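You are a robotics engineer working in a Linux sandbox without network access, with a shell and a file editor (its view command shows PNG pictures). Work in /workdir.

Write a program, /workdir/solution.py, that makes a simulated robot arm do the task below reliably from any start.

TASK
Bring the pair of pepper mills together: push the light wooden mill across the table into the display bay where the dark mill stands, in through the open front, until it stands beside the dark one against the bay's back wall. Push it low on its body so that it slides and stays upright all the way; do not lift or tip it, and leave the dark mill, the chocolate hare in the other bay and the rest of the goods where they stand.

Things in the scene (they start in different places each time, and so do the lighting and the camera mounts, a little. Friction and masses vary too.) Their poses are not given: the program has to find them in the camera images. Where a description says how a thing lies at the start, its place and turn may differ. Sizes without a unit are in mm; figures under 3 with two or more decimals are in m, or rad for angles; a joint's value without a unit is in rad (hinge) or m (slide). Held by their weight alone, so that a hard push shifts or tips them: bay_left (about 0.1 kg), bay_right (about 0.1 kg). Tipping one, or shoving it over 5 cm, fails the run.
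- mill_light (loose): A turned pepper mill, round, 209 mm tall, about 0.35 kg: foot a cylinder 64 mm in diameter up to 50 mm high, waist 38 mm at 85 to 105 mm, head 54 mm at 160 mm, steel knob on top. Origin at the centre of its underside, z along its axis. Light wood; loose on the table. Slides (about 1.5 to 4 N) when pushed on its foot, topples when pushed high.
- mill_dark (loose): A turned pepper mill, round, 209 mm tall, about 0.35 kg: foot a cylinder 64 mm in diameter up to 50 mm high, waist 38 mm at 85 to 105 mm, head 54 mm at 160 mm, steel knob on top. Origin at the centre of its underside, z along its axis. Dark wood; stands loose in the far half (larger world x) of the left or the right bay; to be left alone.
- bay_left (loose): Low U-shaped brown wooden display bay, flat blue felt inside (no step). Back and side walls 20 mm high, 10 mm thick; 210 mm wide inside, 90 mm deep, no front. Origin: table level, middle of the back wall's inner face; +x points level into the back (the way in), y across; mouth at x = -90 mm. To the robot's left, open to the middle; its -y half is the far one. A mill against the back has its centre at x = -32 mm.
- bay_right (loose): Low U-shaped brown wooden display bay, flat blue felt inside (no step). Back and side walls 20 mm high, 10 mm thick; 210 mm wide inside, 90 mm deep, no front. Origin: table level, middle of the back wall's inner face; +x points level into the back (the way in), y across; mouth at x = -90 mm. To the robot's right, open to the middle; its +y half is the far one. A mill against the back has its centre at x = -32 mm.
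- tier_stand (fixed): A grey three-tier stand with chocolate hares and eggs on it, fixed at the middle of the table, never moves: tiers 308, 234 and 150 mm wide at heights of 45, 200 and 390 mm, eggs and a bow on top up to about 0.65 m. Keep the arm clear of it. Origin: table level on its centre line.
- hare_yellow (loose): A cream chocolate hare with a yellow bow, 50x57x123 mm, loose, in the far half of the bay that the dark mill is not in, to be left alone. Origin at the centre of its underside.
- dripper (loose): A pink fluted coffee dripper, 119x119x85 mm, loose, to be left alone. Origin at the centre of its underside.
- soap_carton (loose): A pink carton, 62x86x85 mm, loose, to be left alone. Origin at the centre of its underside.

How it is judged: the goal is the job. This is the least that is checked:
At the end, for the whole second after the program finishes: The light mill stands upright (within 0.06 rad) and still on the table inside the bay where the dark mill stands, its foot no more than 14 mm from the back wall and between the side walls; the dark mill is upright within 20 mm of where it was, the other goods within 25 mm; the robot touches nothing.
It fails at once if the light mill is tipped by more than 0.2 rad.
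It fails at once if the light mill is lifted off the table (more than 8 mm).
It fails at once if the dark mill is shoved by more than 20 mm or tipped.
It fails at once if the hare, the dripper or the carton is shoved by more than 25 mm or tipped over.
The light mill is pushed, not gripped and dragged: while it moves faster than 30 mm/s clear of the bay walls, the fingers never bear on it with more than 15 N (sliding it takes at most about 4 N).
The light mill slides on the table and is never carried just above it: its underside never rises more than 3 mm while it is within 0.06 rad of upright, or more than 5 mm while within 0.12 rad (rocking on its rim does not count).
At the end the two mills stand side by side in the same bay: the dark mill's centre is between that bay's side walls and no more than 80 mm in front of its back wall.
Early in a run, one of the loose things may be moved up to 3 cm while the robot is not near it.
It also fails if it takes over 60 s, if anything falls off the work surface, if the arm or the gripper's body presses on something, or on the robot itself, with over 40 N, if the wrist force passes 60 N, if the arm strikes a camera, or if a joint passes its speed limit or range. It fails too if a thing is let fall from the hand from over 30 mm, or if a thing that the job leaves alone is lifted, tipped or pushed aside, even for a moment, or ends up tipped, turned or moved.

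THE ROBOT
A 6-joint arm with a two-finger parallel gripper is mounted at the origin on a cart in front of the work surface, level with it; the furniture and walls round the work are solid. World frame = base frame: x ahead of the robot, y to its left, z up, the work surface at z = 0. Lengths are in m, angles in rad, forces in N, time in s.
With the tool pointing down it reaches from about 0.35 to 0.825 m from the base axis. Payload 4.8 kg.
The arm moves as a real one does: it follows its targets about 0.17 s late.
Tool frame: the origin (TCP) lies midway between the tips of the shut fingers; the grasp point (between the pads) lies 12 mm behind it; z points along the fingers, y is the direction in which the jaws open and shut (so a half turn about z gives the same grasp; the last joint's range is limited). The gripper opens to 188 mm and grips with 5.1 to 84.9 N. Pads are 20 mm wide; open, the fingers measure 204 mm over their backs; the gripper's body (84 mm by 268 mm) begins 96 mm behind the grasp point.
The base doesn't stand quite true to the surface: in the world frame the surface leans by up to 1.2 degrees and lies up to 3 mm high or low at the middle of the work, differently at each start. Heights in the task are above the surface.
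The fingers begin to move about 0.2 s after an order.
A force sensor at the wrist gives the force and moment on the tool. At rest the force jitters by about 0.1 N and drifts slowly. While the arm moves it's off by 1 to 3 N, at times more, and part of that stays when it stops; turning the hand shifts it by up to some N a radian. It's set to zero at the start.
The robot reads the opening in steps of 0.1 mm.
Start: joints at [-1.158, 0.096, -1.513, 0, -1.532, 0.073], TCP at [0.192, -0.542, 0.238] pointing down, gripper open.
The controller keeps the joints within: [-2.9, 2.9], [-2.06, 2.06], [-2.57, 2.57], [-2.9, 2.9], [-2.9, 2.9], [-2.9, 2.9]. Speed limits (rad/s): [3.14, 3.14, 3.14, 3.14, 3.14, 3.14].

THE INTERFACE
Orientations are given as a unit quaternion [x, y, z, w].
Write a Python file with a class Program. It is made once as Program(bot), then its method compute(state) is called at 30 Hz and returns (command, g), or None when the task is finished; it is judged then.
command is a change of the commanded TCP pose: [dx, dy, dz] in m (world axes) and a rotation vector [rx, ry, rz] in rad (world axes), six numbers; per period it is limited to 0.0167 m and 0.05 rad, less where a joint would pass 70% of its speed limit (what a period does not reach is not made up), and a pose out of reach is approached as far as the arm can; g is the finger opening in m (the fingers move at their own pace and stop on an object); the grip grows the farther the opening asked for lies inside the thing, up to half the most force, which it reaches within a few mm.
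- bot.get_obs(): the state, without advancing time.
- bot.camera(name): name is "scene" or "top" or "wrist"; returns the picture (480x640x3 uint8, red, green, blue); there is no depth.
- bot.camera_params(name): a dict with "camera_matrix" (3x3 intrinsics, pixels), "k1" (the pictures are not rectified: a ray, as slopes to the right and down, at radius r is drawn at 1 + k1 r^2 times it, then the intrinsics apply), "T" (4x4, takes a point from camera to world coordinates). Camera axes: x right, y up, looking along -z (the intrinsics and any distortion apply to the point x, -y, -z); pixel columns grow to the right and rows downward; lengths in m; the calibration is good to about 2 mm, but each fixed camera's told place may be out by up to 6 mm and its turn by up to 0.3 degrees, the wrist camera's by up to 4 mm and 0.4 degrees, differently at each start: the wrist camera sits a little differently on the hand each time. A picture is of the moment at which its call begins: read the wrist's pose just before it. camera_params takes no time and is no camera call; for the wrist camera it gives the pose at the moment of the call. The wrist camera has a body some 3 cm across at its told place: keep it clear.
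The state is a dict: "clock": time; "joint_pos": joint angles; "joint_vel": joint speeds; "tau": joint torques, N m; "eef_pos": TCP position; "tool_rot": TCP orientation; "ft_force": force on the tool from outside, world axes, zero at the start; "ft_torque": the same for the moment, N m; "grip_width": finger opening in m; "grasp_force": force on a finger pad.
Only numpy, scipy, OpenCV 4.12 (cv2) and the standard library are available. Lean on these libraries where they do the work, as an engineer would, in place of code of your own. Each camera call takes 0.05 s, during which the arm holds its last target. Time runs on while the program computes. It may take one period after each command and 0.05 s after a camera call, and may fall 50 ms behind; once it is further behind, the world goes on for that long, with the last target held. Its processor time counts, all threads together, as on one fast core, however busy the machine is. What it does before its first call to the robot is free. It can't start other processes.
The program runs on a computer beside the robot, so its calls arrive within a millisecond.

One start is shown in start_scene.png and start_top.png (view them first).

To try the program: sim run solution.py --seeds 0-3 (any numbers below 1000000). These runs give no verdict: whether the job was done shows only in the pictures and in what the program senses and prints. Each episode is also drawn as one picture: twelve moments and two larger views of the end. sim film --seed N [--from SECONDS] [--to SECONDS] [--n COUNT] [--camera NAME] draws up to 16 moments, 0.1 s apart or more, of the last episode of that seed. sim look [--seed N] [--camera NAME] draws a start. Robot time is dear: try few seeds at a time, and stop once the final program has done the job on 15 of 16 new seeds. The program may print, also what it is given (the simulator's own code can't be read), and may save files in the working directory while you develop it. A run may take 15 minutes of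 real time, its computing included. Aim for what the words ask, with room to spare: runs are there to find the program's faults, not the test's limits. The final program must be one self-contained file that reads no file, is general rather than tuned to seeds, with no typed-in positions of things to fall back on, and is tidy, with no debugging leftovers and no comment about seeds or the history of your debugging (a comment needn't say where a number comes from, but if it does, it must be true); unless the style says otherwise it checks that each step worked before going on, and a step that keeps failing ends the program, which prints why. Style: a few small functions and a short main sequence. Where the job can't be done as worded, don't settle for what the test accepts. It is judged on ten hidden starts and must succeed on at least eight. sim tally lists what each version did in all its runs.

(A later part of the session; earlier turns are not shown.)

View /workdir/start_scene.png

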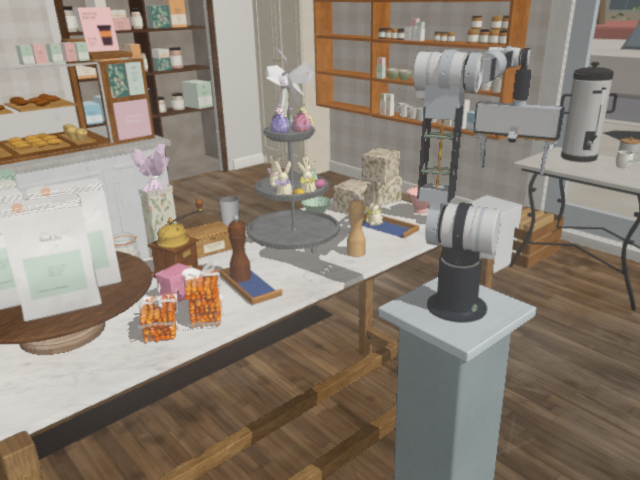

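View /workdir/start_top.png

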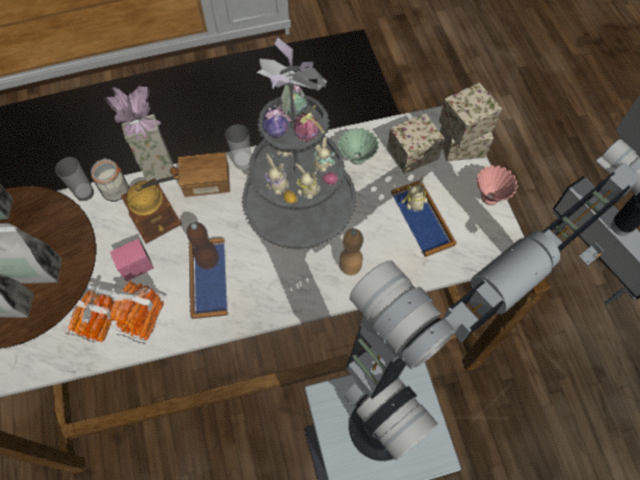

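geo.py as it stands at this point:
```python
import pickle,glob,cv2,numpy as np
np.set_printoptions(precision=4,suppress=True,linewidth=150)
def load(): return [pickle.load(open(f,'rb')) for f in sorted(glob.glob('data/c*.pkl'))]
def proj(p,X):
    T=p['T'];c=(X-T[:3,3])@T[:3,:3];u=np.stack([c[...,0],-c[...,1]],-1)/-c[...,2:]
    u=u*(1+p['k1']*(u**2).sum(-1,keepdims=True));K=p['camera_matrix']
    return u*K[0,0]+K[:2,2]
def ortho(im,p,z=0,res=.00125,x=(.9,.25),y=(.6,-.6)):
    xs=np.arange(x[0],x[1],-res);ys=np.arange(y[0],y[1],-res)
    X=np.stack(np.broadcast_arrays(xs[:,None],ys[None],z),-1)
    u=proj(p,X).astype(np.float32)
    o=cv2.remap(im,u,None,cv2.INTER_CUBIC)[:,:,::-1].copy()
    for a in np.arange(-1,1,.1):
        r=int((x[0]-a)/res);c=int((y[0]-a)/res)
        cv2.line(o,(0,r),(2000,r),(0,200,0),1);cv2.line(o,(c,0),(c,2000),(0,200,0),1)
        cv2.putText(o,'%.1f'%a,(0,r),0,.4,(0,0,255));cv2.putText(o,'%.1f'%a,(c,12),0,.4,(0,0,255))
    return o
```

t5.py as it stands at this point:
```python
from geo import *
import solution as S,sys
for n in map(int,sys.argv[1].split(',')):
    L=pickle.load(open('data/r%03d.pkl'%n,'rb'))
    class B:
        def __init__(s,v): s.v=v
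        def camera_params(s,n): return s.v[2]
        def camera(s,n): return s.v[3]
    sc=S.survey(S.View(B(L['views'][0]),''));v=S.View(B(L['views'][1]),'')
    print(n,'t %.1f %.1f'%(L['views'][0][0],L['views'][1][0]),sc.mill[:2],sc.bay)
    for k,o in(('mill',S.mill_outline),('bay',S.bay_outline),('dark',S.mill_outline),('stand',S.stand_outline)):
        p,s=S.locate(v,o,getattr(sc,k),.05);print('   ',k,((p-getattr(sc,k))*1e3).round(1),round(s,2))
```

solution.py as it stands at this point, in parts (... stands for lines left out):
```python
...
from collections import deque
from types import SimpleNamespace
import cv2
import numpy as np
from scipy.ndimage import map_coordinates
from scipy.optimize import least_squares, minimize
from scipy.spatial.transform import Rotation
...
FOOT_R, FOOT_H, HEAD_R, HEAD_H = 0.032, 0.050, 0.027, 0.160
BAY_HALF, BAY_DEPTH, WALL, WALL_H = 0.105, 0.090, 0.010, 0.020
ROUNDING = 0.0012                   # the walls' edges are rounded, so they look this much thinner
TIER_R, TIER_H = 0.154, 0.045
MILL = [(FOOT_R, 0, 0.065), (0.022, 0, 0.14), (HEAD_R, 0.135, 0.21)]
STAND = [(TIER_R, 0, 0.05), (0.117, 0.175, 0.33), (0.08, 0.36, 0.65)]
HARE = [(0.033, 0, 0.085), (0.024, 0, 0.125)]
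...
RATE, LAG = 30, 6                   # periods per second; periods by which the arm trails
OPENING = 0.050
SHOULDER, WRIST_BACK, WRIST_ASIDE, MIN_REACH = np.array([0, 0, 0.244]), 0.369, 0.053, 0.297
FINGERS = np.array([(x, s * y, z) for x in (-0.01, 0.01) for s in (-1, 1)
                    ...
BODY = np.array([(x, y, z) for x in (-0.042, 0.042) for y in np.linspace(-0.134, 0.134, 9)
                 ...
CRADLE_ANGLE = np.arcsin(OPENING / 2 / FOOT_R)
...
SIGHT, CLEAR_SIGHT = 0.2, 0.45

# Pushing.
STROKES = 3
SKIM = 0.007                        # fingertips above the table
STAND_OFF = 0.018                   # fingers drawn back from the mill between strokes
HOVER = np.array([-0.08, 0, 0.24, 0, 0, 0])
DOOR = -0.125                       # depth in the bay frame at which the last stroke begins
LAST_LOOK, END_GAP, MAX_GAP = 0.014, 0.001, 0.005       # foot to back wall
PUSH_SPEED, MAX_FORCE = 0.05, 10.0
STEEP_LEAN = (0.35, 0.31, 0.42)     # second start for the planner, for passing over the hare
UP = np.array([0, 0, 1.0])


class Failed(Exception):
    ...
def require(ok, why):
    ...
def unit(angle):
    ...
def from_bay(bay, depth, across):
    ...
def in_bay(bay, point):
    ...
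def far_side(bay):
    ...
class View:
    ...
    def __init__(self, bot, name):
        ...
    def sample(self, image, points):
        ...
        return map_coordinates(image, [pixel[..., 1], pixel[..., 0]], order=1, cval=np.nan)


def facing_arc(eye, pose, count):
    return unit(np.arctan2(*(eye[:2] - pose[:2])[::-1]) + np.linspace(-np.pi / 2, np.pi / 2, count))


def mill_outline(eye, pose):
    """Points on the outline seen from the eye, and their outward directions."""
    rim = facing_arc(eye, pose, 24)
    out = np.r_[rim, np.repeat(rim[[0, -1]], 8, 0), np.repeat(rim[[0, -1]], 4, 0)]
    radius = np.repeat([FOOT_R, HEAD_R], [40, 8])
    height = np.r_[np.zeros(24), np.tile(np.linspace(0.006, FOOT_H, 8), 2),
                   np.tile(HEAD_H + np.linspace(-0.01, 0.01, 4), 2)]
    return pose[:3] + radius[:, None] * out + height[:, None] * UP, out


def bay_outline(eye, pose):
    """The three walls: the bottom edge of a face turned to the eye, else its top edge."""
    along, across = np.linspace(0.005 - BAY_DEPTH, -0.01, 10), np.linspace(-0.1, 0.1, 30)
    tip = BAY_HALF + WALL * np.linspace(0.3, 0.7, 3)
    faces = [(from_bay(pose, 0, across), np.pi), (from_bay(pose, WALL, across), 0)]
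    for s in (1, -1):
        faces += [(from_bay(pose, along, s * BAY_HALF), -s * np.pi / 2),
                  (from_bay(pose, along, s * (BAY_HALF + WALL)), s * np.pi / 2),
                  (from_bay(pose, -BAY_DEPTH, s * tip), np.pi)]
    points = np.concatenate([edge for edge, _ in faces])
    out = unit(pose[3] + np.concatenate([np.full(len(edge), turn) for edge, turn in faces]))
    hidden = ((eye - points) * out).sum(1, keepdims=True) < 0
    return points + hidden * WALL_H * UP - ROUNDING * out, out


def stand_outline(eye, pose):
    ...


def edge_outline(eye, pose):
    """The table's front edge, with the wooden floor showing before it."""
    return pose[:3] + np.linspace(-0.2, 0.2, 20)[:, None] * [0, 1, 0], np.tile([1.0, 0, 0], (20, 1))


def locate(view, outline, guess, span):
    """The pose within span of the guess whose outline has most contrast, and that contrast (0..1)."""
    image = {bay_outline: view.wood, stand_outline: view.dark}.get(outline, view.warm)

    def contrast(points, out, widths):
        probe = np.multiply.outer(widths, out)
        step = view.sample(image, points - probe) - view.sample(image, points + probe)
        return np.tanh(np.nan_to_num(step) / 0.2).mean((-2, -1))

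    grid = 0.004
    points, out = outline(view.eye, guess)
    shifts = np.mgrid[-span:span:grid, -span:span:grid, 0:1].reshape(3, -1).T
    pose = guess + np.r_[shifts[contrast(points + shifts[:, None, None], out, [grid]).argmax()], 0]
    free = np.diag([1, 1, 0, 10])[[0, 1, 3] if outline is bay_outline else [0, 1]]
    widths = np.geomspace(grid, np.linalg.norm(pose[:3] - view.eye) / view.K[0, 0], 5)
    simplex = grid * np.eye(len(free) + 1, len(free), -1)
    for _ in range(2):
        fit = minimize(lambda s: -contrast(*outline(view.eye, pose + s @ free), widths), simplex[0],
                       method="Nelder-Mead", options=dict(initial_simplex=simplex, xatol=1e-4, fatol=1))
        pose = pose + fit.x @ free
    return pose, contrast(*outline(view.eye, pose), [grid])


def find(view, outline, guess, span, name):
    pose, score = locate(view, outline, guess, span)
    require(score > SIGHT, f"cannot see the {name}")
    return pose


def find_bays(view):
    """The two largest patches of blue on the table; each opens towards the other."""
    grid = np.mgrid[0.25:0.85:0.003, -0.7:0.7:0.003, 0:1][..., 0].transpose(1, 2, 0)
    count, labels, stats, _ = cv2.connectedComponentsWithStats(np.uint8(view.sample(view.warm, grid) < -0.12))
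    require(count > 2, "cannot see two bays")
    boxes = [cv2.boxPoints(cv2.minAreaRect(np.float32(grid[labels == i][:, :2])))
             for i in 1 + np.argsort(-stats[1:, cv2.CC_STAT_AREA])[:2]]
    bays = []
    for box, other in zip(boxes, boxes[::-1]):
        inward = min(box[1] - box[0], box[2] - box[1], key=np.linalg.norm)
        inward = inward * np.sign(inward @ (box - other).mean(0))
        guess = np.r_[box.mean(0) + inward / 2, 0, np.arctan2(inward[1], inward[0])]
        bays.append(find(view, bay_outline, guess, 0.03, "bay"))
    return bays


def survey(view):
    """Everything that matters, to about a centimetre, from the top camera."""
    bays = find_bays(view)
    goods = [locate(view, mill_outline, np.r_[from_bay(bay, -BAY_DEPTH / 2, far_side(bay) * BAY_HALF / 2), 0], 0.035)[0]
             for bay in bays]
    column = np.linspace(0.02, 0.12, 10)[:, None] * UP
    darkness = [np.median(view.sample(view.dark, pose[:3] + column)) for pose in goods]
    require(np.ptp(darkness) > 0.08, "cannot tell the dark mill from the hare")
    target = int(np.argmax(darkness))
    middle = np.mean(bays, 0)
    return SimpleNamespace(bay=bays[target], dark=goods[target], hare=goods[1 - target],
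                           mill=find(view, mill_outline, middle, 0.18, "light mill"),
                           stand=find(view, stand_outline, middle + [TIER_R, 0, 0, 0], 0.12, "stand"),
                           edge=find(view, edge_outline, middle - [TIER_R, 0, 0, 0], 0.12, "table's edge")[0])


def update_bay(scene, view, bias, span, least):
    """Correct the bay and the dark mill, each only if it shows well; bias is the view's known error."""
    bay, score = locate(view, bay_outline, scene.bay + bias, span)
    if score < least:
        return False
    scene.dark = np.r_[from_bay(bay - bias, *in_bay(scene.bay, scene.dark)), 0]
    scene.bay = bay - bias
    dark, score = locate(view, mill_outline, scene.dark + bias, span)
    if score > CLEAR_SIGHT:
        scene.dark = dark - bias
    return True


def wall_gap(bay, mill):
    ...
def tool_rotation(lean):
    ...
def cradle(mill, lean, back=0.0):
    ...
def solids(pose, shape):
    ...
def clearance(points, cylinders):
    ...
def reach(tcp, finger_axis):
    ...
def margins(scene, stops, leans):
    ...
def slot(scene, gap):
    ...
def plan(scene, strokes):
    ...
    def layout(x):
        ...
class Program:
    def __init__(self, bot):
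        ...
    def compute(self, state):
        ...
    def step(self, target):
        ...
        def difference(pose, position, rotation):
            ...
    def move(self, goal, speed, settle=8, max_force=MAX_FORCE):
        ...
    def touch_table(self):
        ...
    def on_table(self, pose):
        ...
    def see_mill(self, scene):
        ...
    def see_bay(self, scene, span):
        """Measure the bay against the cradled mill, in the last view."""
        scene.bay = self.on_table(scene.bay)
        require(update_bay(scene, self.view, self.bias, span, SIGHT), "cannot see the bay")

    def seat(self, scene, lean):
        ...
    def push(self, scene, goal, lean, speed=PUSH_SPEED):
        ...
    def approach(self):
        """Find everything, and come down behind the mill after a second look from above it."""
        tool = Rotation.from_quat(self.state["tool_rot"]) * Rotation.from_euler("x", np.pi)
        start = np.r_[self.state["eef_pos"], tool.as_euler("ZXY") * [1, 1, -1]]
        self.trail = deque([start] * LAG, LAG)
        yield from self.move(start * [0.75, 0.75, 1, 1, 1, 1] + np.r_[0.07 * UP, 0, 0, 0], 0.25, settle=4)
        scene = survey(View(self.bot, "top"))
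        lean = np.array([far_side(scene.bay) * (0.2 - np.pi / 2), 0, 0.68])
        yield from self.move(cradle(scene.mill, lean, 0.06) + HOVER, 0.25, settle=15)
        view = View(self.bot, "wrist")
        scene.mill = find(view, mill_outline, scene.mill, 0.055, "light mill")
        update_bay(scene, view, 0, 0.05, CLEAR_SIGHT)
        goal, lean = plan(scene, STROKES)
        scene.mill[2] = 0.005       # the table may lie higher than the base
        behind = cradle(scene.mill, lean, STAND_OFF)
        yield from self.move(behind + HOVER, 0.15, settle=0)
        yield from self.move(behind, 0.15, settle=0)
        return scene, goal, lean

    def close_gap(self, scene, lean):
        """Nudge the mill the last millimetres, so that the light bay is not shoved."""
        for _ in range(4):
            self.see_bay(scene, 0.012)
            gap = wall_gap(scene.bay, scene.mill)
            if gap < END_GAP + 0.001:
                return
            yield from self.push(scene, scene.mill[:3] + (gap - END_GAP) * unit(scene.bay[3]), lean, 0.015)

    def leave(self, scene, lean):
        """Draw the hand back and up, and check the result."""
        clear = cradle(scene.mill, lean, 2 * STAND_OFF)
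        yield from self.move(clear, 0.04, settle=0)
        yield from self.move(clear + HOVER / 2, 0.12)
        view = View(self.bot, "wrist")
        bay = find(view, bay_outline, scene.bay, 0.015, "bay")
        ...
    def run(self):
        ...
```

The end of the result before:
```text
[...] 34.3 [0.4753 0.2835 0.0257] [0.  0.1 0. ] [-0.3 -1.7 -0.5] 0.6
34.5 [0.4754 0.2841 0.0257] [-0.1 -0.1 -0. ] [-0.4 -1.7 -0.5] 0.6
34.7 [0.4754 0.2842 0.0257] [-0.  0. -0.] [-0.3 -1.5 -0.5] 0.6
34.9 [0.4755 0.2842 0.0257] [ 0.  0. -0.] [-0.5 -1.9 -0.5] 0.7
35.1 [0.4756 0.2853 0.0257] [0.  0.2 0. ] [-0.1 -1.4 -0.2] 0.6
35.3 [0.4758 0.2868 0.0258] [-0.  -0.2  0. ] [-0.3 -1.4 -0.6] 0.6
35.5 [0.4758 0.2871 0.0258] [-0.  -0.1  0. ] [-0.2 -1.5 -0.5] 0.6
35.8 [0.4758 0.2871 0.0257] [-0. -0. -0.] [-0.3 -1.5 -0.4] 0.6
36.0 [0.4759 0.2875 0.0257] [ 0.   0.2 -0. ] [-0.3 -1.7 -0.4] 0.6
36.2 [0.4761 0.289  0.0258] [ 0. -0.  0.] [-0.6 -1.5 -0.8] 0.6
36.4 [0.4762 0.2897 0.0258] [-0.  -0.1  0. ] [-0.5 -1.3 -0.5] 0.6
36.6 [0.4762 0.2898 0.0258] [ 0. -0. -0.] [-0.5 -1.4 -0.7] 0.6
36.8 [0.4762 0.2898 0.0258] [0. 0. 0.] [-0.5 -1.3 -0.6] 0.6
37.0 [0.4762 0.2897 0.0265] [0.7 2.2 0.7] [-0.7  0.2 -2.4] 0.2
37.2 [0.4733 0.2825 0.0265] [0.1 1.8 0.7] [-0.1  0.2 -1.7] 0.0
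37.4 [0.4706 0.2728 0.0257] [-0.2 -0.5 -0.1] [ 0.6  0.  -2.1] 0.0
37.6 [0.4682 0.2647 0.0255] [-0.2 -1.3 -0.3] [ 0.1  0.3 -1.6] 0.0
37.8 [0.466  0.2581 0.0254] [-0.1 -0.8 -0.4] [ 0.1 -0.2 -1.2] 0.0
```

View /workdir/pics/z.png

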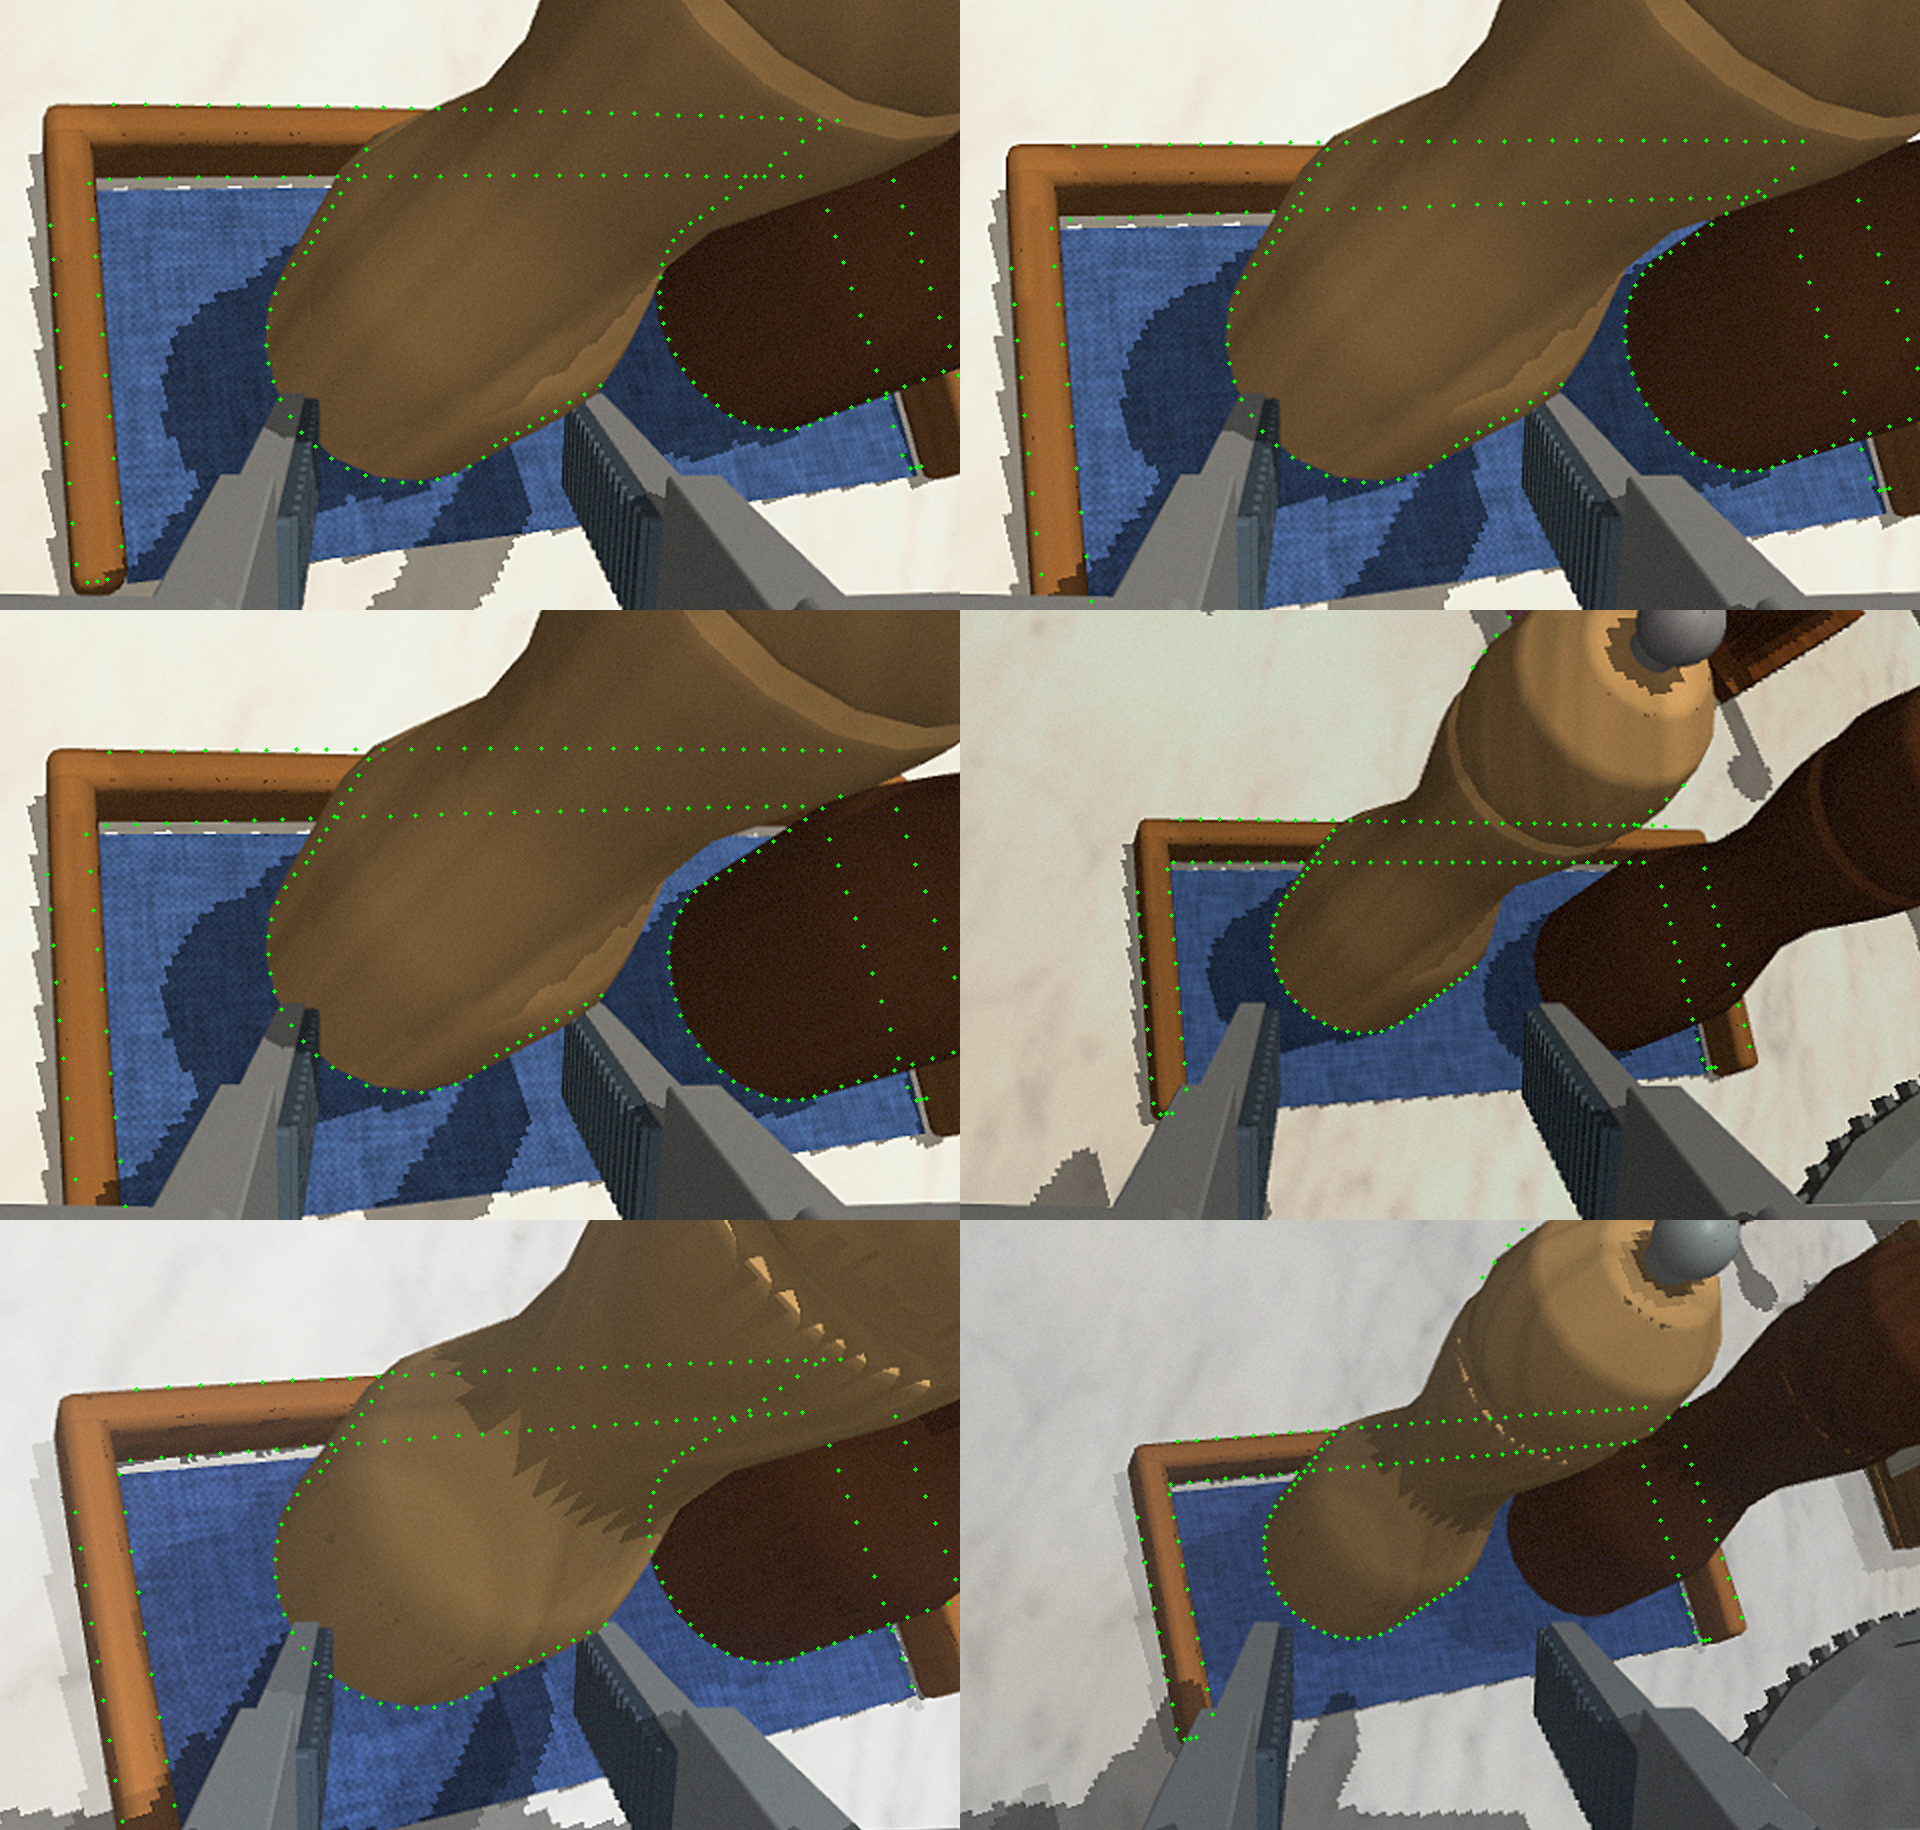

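```bash
cd /workdir; python3 - <<'E'
s=open('solution.py').read()
def rep(a,b):
    global s
    assert s.count(a)==1,a
    s=s.replace(a,b)
rep("def locate(view, outline, guess, span):","def locate(view, outline, guess, span, turn=False):")
rep("[[0, 1, 3] if outline is bay_outline else [0, 1]]","[[0, 1, 3] if turn else [0, 1]]")
rep("""def find(view, outline, guess, span, name):
    pose, score = locate(view, outline, guess, span)""","""def find(view, outline, guess, span, name, turn=False):
    pose, score = locate(view, outline, guess, span, turn)""")
rep('guess, 0.03, "bay"))','guess, 0.03, "bay", turn=True))')
rep('''def update_bay(scene, view, bias, span, least):
    """Correct the bay and the dark mill, each only if it shows well; bias is the view's known error."""
    bay, score = locate(view, bay_outline, scene.bay + bias, span)
    if score < least:
''','''def update_bay(scene, view, span, bias=0, whole=False):
    """Correct the bay and the dark mill, each only if it shows well; bias is the view's known error.

    The bay's yaw is taken only from a view of the whole bay."""
    bay, score = locate(view, bay_outline, scene.bay + bias, span, turn=whole)
    if score < (CLEAR_SIGHT if whole else SIGHT):
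''')
rep("update_bay(scene, self.view, self.bias, span, SIGHT)","update_bay(scene, self.view, span, self.bias)")
rep("update_bay(scene, view, 0, 0.05, CLEAR_SIGHT)","update_bay(scene, view, 0.05, whole=True)")
rep("0.014, 0.001, 0.005 ","0.014, 0.0015, 0.005 ")
a=s.index("    def close_gap");b=s.index("    def leave")
s=s[:a]+'''    def close_gap(self, scene, lean):
        """Push the last millimetres by measure: the light bay gives way too easily to be felt."""
        self.see_bay(scene, 0.012)
        for _ in range(2):
            rest = wall_gap(scene.bay, scene.mill) - END_GAP
            yield from self.push(scene, scene.mill[:3] + max(rest, 0) * unit(scene.bay[3]), lean, 0.015)
            self.see_bay(scene, 0.008)
            if wall_gap(scene.bay, scene.mill) < MAX_GAP:
                return

'''+s[b:]
open('solution.py','w').write(s)
w=open('wrap.txt').read().replace("def locate(view,outline,guess,span):","def locate(view,outline,guess,span,turn=False):").replace("_lo(view,outline,guess,span)","_lo(view,outline,guess,span,turn)")
open('wrap.txt','w').write(w)
E
cat > t8.py <<'E'
from geo import *
import solution as S,sys
class B:
    def __init__(s,v): s.v=v
    def camera_params(s,n): return s.v[2]
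    def camera(s,n): return s.v[3]
for n in range(7):
    L=pickle.load(open('data/r%03d.pkl'%n,'rb'))
    sc=S.survey(S.View(B(L['views'][0]),''));y0=sc.bay[3];ok=S.update_bay(sc,S.View(B(L['views'][1]),''),.05,whole=True);o=[]
    for i,vw in enumerate(L['views']):
        F={}
        for f in L['fits']:
            if f[0]==i: F.setdefault(f[1],f)
        if i>1 and 'bay_outline' in F:
            v=S.View(B(vw),'');g=F['bay_outline'][2].copy();g[3]=sc.bay[3]
            b,_=S.locate(v,S.bay_outline,g,F['bay_outline'][3]);m,_=S.locate(v,S.mill_outline,F['mill_outline'][4],.01)
            o.append(S.wall_gap(b,m)*1e3)
    print(n,'yaw top %.3f hover %.3f'%(y0,sc.bay[3]),ok,np.round(o,1))
E
python3 t8.py; cat solution.py
```

```text
0 yaw top -1.373 hover -1.373 True [98.2 11.5  2.6  1.1  0.8]
1 yaw top 1.461 hover 1.470 True [94.7 15. ]
2 yaw top -1.299 hover -1.298 True [84.5 13.5  1.   0.8]
3 yaw top -1.572 hover -1.566 True [80.8 10.4  0.8  0.1]
4 yaw top 1.461 hover 1.464 True [91.4 15.2  1.1  0.5]
5 yaw top 1.409 hover 1.409 False [97.8 11.7  2.2  2.5  3.   2.3]
6 yaw top 1.496 hover 1.515 True [97.8 16.4  1.1  0.1]
"""Push the light pepper mill into the bay of the dark one.

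The two fingertips, held a little closer together than the mill's foot is wide, form a
cradle that pushes the foot without gripping it. The way is made of three straight strokes.
The hand is wide, so its lean is planned for each stroke to keep it clear of the stand and
the goods, and is changed only while the fingers are off the mill.

A thing's pose is [x, y, z, yaw]; a hand pose is [x, y, z, heading, roll, tilt].
"""
from collections import deque
from types import SimpleNamespace

import cv2
import numpy as np
from scipy.ndimage import map_coordinates
from scipy.optimize import least_squares, minimize
from scipy.spatial.transform import Rotation

# Things. Solids are upright cylinders: radius, bottom, top.
FOOT_R, FOOT_H, HEAD_R, HEAD_H = 0.032, 0.050, 0.027, 0.160
BAY_HALF, BAY_DEPTH, WALL, WALL_H = 0.105, 0.090, 0.010, 0.020
ROUNDING = 0.0012                   # the walls' edges are rounded, so they look this much thinner
TIER_R, TIER_H = 0.154, 0.045
MILL = [(FOOT_R, 0, 0.065), (0.022, 0, 0.14), (HEAD_R, 0.135, 0.21)]
STAND = [(TIER_R, 0, 0.05), (0.117, 0.175, 0.33), (0.08, 0.36, 0.65)]
HARE = [(0.033, 0, 0.085), (0.024, 0, 0.125)]

# Robot. Points are in the tool frame.
RATE, LAG = 30, 6                   # periods per second; periods by which the arm trails
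OPENING = 0.050
SHOULDER, WRIST_BACK, WRIST_ASIDE, MIN_REACH = np.array([0, 0, 0.244]), 0.369, 0.053, 0.297
FINGERS = np.array([(x, s * y, z) for x in (-0.01, 0.01) for s in (-1, 1)
                    for y, z in ((OPENING / 2 + 0.008, 0), (0.055, -0.08))])
BODY = np.array([(x, y, z) for x in (-0.042, 0.042) for y in np.linspace(-0.134, 0.134, 9)
                 for z in np.linspace(-0.108, -0.215, 4) if abs(y) > 0.13 or z > -0.11]
                + [(0.085, -0.014, -0.2)])
CRADLE_ANGLE = np.arcsin(OPENING / 2 / FOOT_R)

# Seeing: least contrast of an outline that may be partly hidden, and of one that must be clear.
SIGHT, CLEAR_SIGHT = 0.2, 0.45

# Pushing.
STROKES = 3
SKIM = 0.007                        # fingertips above the table
STAND_OFF = 0.018                   # fingers drawn back from the mill between strokes
HOVER = np.array([-0.08, 0, 0.24, 0, 0, 0])
DOOR = -0.125                       # depth in the bay frame at which the last stroke begins
LAST_LOOK, END_GAP, MAX_GAP = 0.014, 0.0015, 0.005       # foot to back wall
PUSH_SPEED, MAX_FORCE = 0.05, 10.0
STEEP_LEAN = (0.35, 0.31, 0.42)     # second start for the planner, for passing over the hare
UP = np.array([0, 0, 1.0])


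class Failed(Exception):
    pass


def require(ok, why):
    if not ok:
        raise Failed(why)


def unit(angle):
    return np.stack([np.cos(angle), np.sin(angle), 0 * angle], -1)


def from_bay(bay, depth, across):
    return bay[:3] + np.multiply.outer(depth, unit(bay[3])) + np.multiply.outer(across, unit(bay[3] + np.pi / 2))


def in_bay(bay, point):
    return unit(bay[3] + np.array([0, np.pi / 2])) @ (point[:3] - bay[:3])


def far_side(bay):
    """Sign of the bay's y axis in its far half."""
    return -np.sign(np.sin(bay[3]))


# ---------------------------------------------------------------- seeing

class View:
    """One picture: how warm (wood +, felt -) and how dark it is at points of the world."""

    def __init__(self, bot, name):
        params = bot.camera_params(name)
        self.K, self.k1, self.T = np.array(params["camera_matrix"]), params["k1"], np.array(params["T"])
        self.eye = self.T[:3, 3]
        red, green, blue = cv2.split(cv2.GaussianBlur(np.float32(bot.camera(name)), (0, 0), 0.8))
        self.warm = (red - blue) / (red + blue + 10)
        self.wood = self.warm.clip(0.03)
        self.dark = -np.log(green + 10) / 3

    def sample(self, image, points):
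        local = (points - self.eye) @ self.T[:3, :3]
        ray = local[..., :2] * [1, -1] / np.maximum(-local[..., 2:], 1e-3)
        r2 = np.minimum((ray ** 2).sum(-1, keepdims=True), 1)
        pixel = ray * (1 + self.k1 * r2) * np.diag(self.K)[:2] + self.K[:2, 2]
        return map_coordinates(image, [pixel[..., 1], pixel[..., 0]], order=1, cval=np.nan)


def facing_arc(eye, pose, count):
    return unit(np.arctan2(*(eye[:2] - pose[:2])[::-1]) + np.linspace(-np.pi / 2, np.pi / 2, count))


def mill_outline(eye, pose):
    """Points on the outline seen from the eye, and their outward directions."""
    rim = facing_arc(eye, pose, 24)
    out = np.r_[rim, np.repeat(rim[[0, -1]], 8, 0), np.repeat(rim[[0, -1]], 4, 0)]
    radius = np.repeat([FOOT_R, HEAD_R], [40, 8])
    height = np.r_[np.zeros(24), np.tile(np.linspace(0.006, FOOT_H, 8), 2),
                   np.tile(HEAD_H + np.linspace(-0.01, 0.01, 4), 2)]
    return pose[:3] + radius[:, None] * out + height[:, None] * UP, out


def bay_outline(eye, pose):
    """The three walls: the bottom edge of a face turned to the eye, else its top edge."""
    along, across = np.linspace(0.005 - BAY_DEPTH, -0.01, 10), np.linspace(-0.1, 0.1, 30)
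    tip = BAY_HALF + WALL * np.linspace(0.3, 0.7, 3)
    faces = [(from_bay(pose, 0, across), np.pi), (from_bay(pose, WALL, across), 0)]
    for s in (1, -1):
        faces += [(from_bay(pose, along, s * BAY_HALF), -s * np.pi / 2),
                  (from_bay(pose, along, s * (BAY_HALF + WALL)), s * np.pi / 2),
                  (from_bay(pose, -BAY_DEPTH, s * tip), np.pi)]
    points = np.concatenate([edge for edge, _ in faces])
    out = unit(pose[3] + np.concatenate([np.full(len(edge), turn) for edge, turn in faces]))
    hidden = ((eye - points) * out).sum(1, keepdims=True) < 0
    return points + hidden * WALL_H * UP - ROUNDING * out, out


def stand_outline(eye, pose):
    out = facing_arc(eye, pose, 40)
    return pose[:3] + TIER_R * out + TIER_H * UP, out


def edge_outline(eye, pose):
    """The table's front edge, with the wooden floor showing before it."""
    return pose[:3] + np.linspace(-0.2, 0.2, 20)[:, None] * [0, 1, 0], np.tile([1.0, 0, 0], (20, 1))


def locate(view, outline, guess, span, turn=False):
    """The pose within span of the guess whose outline has most contrast, and that contrast (0..1)."""
    image = {bay_outline: view.wood, stand_outline: view.dark}.get(outline, view.warm)

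    def contrast(points, out, widths):
        probe = np.multiply.outer(widths, out)
        step = view.sample(image, points - probe) - view.sample(image, points + probe)
        return np.tanh(np.nan_to_num(step) / 0.2).mean((-2, -1))

    grid = 0.004
    points, out = outline(view.eye, guess)
    shifts = np.mgrid[-span:span:grid, -span:span:grid, 0:1].reshape(3, -1).T
    pose = guess + np.r_[shifts[contrast(points + shifts[:, None, None], out, [grid]).argmax()], 0]
    free = np.diag([1, 1, 0, 10])[[0, 1, 3] if turn else [0, 1]]
    widths = np.geomspace(grid, np.linalg.norm(pose[:3] - view.eye) / view.K[0, 0], 5)
    simplex = grid * np.eye(len(free) + 1, len(free), -1)
    for _ in range(2):
        fit = minimize(lambda s: -contrast(*outline(view.eye, pose + s @ free), widths), simplex[0],
                       method="Nelder-Mead", options=dict(initial_simplex=simplex, xatol=1e-4, fatol=1))
        pose = pose + fit.x @ free
    return pose, contrast(*outline(view.eye, pose), [grid])


def find(view, outline, guess, span, name, turn=False):
    pose, score = locate(view, outline, guess, span, turn)
    require(score > SIGHT, f"cannot see the {name}")
    return pose


def find_bays(view):
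    """The two largest patches of blue on the table; each opens towards the other."""
    grid = np.mgrid[0.25:0.85:0.003, -0.7:0.7:0.003, 0:1][..., 0].transpose(1, 2, 0)
    count, labels, stats, _ = cv2.connectedComponentsWithStats(np.uint8(view.sample(view.warm, grid) < -0.12))
    require(count > 2, "cannot see two bays")
    boxes = [cv2.boxPoints(cv2.minAreaRect(np.float32(grid[labels == i][:, :2])))
             for i in 1 + np.argsort(-stats[1:, cv2.CC_STAT_AREA])[:2]]
    bays = []
    for box, other in zip(boxes, boxes[::-1]):
        inward = min(box[1] - box[0], box[2] - box[1], key=np.linalg.norm)
        inward = inward * np.sign(inward @ (box - other).mean(0))
        guess = np.r_[box.mean(0) + inward / 2, 0, np.arctan2(inward[1], inward[0])]
        bays.append(find(view, bay_outline, guess, 0.03, "bay", turn=True))
    return bays


def survey(view):
    """Everything that matters, to about a centimetre, from the top camera."""
    bays = find_bays(view)
    goods = [locate(view, mill_outline, np.r_[from_bay(bay, -BAY_DEPTH / 2, far_side(bay) * BAY_HALF / 2), 0], 0.035)[0]
             for bay in bays]
    column = np.linspace(0.02, 0.12, 10)[:, None] * UP
    darkness = [np.median(view.sample(view.dark, pose[:3] + column)) for pose in goods]
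    require(np.ptp(darkness) > 0.08, "cannot tell the dark mill from the hare")
    target = int(np.argmax(darkness))
    middle = np.mean(bays, 0)
    return SimpleNamespace(bay=bays[target], dark=goods[target], hare=goods[1 - target],
                           mill=find(view, mill_outline, middle, 0.18, "light mill"),
                           stand=find(view, stand_outline, middle + [TIER_R, 0, 0, 0], 0.12, "stand"),
                           edge=find(view, edge_outline, middle - [TIER_R, 0, 0, 0], 0.12, "table's edge")[0])


def update_bay(scene, view, span, bias=0, whole=False):
    """Correct the bay and the dark mill, each only if it shows well; bias is the view's known error.

    The bay's yaw is taken only from a view of the whole bay."""
    bay, score = locate(view, bay_outline, scene.bay + bias, span, turn=whole)
    if score < (CLEAR_SIGHT if whole else SIGHT):
        return False
    scene.dark = np.r_[from_bay(bay - bias, *in_bay(scene.bay, scene.dark)), 0]
    scene.bay = bay - bias
    dark, score = locate(view, mill_outline, scene.dark + bias, span)
    if score > CLEAR_SIGHT:
        scene.dark = dark - bias
    return True


def wall_gap(bay, mill):
    return -FOOT_R - in_bay(bay, mill)[0]


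# ---------------------------------------------------------------- planning

def tool_rotation(lean):
    return Rotation.from_euler("ZXY", lean * np.array([1, 1, -1])) * Rotation.from_euler("x", np.pi)


def cradle(mill, lean, back=0.0):
    """Hand pose with the fingertips at the foot of a mill standing at that point, or back from it."""
    axes = tool_rotation(lean).as_matrix()
    ahead = np.sqrt(FOOT_R ** 2 - (OPENING / 2 * np.cos(lean[1])) ** 2) + back
    tcp = mill[:3] - ahead * unit(lean[0]) - 0.01 * axes[:, 0] * [1, 1, 0]
    return np.r_[tcp + (SKIM - (FINGERS @ axes[2]).min()) * UP, lean]


def solids(pose, shape):
    return [(pose[0], pose[1], *cylinder) for cylinder in shape]


def clearance(points, cylinders):
    """Distance from each set of points to each cylinder."""
    x, y, radius, bottom, top = np.transpose(cylinders)
    side = np.hypot(points[..., :1] - x, points[..., 1:2] - y) - radius
    end = np.maximum(bottom - points[..., 2:], points[..., 2:] - top)
    return (np.hypot(side.clip(0), end.clip(0)) + np.maximum(side, end).clip(None, 0)).min(-2)


def reach(tcp, finger_axis):
    """Distance from the shoulder to the end of the forearm, for an arm that is nearly folded."""
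    wrist = tcp - WRIST_BACK * finger_axis - SHOULDER
    hinge = np.cross(0.8 * unit(np.arctan2(wrist[:, 1], wrist[:, 0])) - 0.6 * UP, finger_axis)
    return np.linalg.norm(wrist + WRIST_ASIDE * hinge / np.linalg.norm(hinge, axis=1, keepdims=True), axis=1)


def margins(scene, stops, leans):
    """Room, in metres, left by the hand and the mill on strokes from stop to stop."""
    near_wall = from_bay(scene.bay, np.linspace(-BAY_DEPTH, 0, 4), -far_side(scene.bay) * (BAY_HALF + WALL / 2))
    things = (solids(scene.stand, STAND) + solids(scene.dark, MILL) + solids(scene.hare, HARE)
              + [(x, y, WALL / 2, 0, WALL_H) for x, y, _ in near_wall])
    starts = np.array([cradle(stop, lean, STAND_OFF) for stop, lean in zip(stops, leans)])
    ends = np.array([cradle(stop, lean) for stop, lean in zip(stops[1:], leans)])
    rise = np.linspace(0.12, 1, 8)[:, None] * HOVER
    poses = np.concatenate([*np.linspace(starts, ends, 5), cradle(stops[-1], leans[-1], 2 * STAND_OFF) + rise]
                           + [starts[0] + rise] * (len(leans) == STROKES))
    axes = tool_rotation(poses[:, 3:]).as_matrix().transpose(0, 2, 1)
    hand = poses[:, None, :3] + np.r_[BODY, FINGERS] @ axes
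    body = (ends[:, :3] - stops[1:])[:, None] + BODY @ axes[:len(leans)]
    feet = np.linspace(stops[:-1], stops[1:], 5)[1:].reshape(-1, 1, 3)
    way = np.diff(stops, axis=0)
    slant = np.arctan2(way[:, 1], way[:, 0]) - leans[:, 0]
    return np.r_[clearance(hand, things).ravel(),
                 clearance(feet, things).ravel() - FOOT_R + 0.01,
                 stops[1:, 0] - FOOT_R - scene.edge - 0.01,
                 clearance(body, solids((0, 0), MILL)).ravel() + 0.005,
                 body[..., 2].min(1) - WALL_H,
                 reach(poses[:, :3], axes[:, 2]) - MIN_REACH,
                 1.5 * FOOT_R * (CRADLE_ANGLE - abs(slant))]


def slot(scene, gap):
    """Place for the mill, gap short of the back wall, midway between the dark mill and the near wall."""
    side = far_side(scene.bay)
    return from_bay(scene.bay, -FOOT_R - gap, (in_bay(scene.bay, scene.dark)[1] - side * (FOOT_R + BAY_HALF)) / 2)


def plan(scene, strokes):
    """Lay out the remaining strokes with the most room; return the first one's goal and lean."""
    side, end = far_side(scene.bay), slot(scene, 0)
    depth, across = in_bay(scene.bay, scene.mill)
    door = max(DOOR, 0.65 * depth)
    # Start value, lowest and highest, for each stroke: yaw, roll and tilt towards the robot and
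    # back from the mill, then where it ends in the bay frame (the last one ends at the slot).
    leaning = [(0.2, -0.08, 0.7), (0.15, 0, 0.33), (0.6, 0.35, 0.75)]
    midway = [(0.5 * (depth + door), 0.85 * depth + 0.15 * door, 0.3 * depth + 0.7 * door), (across / 2, -0.3, 0.3)]
    at_door = [(door, door - 0.002, door + 0.002), (in_bay(scene.bay, end)[1], -0.2, 0.2)]
    first, low, high = np.transpose(leaning * strokes + (midway + at_door)[2 * (STROKES - strokes):])

    def layout(x):
        yaw, roll, tilt = x[:3 * strokes].reshape(-1, 3).T
        stops = np.vstack([scene.mill[:3], from_bay(scene.bay, *x[3 * strokes:].reshape(-1, 2).T), end])
        return stops * [1, 1, 0], np.c_[side * (yaw - np.pi / 2), side * roll, tilt]

    fits = [least_squares(lambda x: np.exp(-margins(scene, *layout(x)) / 0.012), start,
                          bounds=(low, high), x_scale=high - low, max_nfev=40, ftol=1e-3)
            for start in (first, np.r_[STEEP_LEAN, first[3:]])]
    stops, leans = layout(min(fits, key=lambda fit: fit.cost).x)
    require(margins(scene, stops, leans).min() > 0, "no way for the hand past the stand and the goods")
    return stops[1], leans[0]


# ---------------------------------------------------------------- acting

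class Program:
    def __init__(self, bot):
        self.bot = bot
        self.steps = self.run()
        self.touches = []

    def compute(self, state):
        self.state = state
        try:
            return next(self.steps, None)
        except Failed as why:
            print("Stopped:", why)
            return None

    def step(self, target):
        """One period towards the target, with feedback against the arm's sag."""
        def difference(pose, position, rotation):
            return np.r_[pose[:3] - position, (tool_rotation(pose[3:]) * rotation.inv()).as_rotvec()]

        error = difference(self.trail[0], self.state["eef_pos"], Rotation.from_quat(self.state["tool_rot"]))
        advance = difference(target, self.trail[-1][:3], tool_rotation(self.trail[-1][3:]))
        self.trail.append(target)
        return advance + 0.06 * error.clip(-0.004, 0.004), OPENING

    def move(self, goal, speed, settle=8, max_force=MAX_FORCE):
        """Straight move with soft ends; gives up, backing off, if something resists."""
        start, force = self.trail[-1], self.state["ft_force"]
        seconds = max(np.linalg.norm((goal - start)[:3]) / speed, abs(goal - start)[3:].max() / 1.2)
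        rate = np.convolve(np.ones(int(seconds * RATE) + 1), np.hanning(14))
        for share in np.r_[np.cumsum(rate) / rate.sum(), np.ones(settle)]:
            yield self.step(start + share * (goal - start))
            if np.linalg.norm(self.state["ft_force"] - force) > max_force:
                yield from self.move(self.trail[0], speed, max_force=np.inf)
                raise Failed("the hand met unexpected resistance")

    def touch_table(self):
        """Lower the fingertips until they feel the table, and note where that is."""
        start, recent = self.trail[-1], deque([self.state["ft_force"][2]] * 12, 12)
        for drop in np.arange(0, 0.035, 0.01 / RATE):
            yield self.step(start - np.r_[drop * UP, 0, 0, 0])
            if self.state["ft_force"][2] - np.median(recent) > 2.5:
                tips = self.state["eef_pos"] + Rotation.from_quat(self.state["tool_rot"]).apply(FINGERS)
                self.touches.append(tips[tips[:, 2].argmin()])
                yield self.step(self.trail[0] + np.r_[0.002 * UP, 0, 0, 0])
                return
            recent.append(self.state["ft_force"][2])
        raise Failed("did not feel the table")

    def on_table(self, pose):
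        """The pose at the table's height, from the touches so far; the work runs mainly along y."""
        _, y, z = np.transpose(self.touches)
        slope = np.polyfit(y, z, 1)[0].clip(-0.021, 0.021) if np.ptp(y) > 0.04 else 0
        return np.r_[pose[:2], z[-1] + slope * (pose[1] - y[-1]), pose[3:]]

    def see_mill(self, scene):
        """Look whether the mill is in the cradle. Keeps the view, and its error at the mill."""
        self.view = View(self.bot, "wrist")
        self.bias = find(self.view, mill_outline, scene.mill, 0.03, "light mill") - scene.mill
        return np.linalg.norm(self.bias) < 0.012

    def see_bay(self, scene, span):
        """Measure the bay against the cradled mill, in the last view."""
        scene.bay = self.on_table(scene.bay)
        require(update_bay(scene, self.view, span, self.bias), "cannot see the bay")

    def seat(self, scene, lean):
        """Take up the lean behind the mill, feel for the table, and bring the fingertips to the foot."""
        for _ in range(3):
            yield from self.move(cradle(scene.mill, lean, STAND_OFF), 0.05, settle=4)
            yield from self.touch_table()
            scene.mill = self.on_table(scene.mill)
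            yield from self.move(cradle(scene.mill, lean, STAND_OFF), 0.05, settle=0, max_force=2 * MAX_FORCE)
            yield from self.move(cradle(scene.mill, lean), 0.025)
            if self.see_mill(scene):
                return
            yield from self.move(cradle(scene.mill, lean, STAND_OFF), 0.05, settle=0)
            scene.mill = scene.mill + self.bias
        raise Failed("cannot get the mill between the fingertips")

    def push(self, scene, goal, lean, speed=PUSH_SPEED):
        scene.mill = self.on_table(np.r_[goal, 0])
        yield from self.move(cradle(scene.mill, lean), speed)
        require(self.see_mill(scene), "the mill slipped out of the fingertips")

    def approach(self):
        """Find everything, and come down behind the mill after a second look from above it."""
        tool = Rotation.from_quat(self.state["tool_rot"]) * Rotation.from_euler("x", np.pi)
        start = np.r_[self.state["eef_pos"], tool.as_euler("ZXY") * [1, 1, -1]]
        self.trail = deque([start] * LAG, LAG)
        yield from self.move(start * [0.75, 0.75, 1, 1, 1, 1] + np.r_[0.07 * UP, 0, 0, 0], 0.25, settle=4)
        scene = survey(View(self.bot, "top"))
        lean = np.array([far_side(scene.bay) * (0.2 - np.pi / 2), 0, 0.68])
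        yield from self.move(cradle(scene.mill, lean, 0.06) + HOVER, 0.25, settle=15)
        view = View(self.bot, "wrist")
        scene.mill = find(view, mill_outline, scene.mill, 0.055, "light mill")
        update_bay(scene, view, 0.05, whole=True)
        goal, lean = plan(scene, STROKES)
        scene.mill[2] = 0.005       # the table may lie higher than the base
        behind = cradle(scene.mill, lean, STAND_OFF)
        yield from self.move(behind + HOVER, 0.15, settle=0)
        yield from self.move(behind, 0.15, settle=0)
        return scene, goal, lean

    def close_gap(self, scene, lean):
        """Push the last millimetres by measure: the light bay gives way too easily to be felt."""
        self.see_bay(scene, 0.012)
        for _ in range(2):
            rest = wall_gap(scene.bay, scene.mill) - END_GAP
            yield from self.push(scene, scene.mill[:3] + max(rest, 0) * unit(scene.bay[3]), lean, 0.015)
            self.see_bay(scene, 0.008)
            if wall_gap(scene.bay, scene.mill) < MAX_GAP:
                return

    def leave(self, scene, lean):
        """Draw the hand back and up, and check the result."""
        clear = cradle(scene.mill, lean, 2 * STAND_OFF)
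        yield from self.move(clear, 0.04, settle=0)
        yield from self.move(clear + HOVER / 2, 0.12)
        view = View(self.bot, "wrist")
        bay = find(view, bay_outline, scene.bay, 0.015, "bay")
        gap = wall_gap(bay, find(view, mill_outline, scene.mill, 0.015, "light mill"))
        require(gap < MAX_GAP, f"the mill stands {1000 * gap:.0f} mm from the back wall")
        print(f"Done: the mill stands {1000 * gap:.1f} mm from the back wall")

    def run(self):
        scene, goal, lean = yield from self.approach()
        for strokes_left in (2, 1):
            yield from self.seat(scene, lean)
            yield from self.push(scene, goal, lean)
            if strokes_left == 1:
                self.see_bay(scene, 0.045)
            yield from self.move(cradle(scene.mill, lean, STAND_OFF), 0.05, settle=0)
            goal, lean = plan(scene, strokes_left)
        yield from self.seat(scene, lean)
        yield from self.push(scene, slot(scene, LAST_LOOK), lean)
        yield from self.close_gap(scene, lean)
        yield from self.leave(scene, lean)
```

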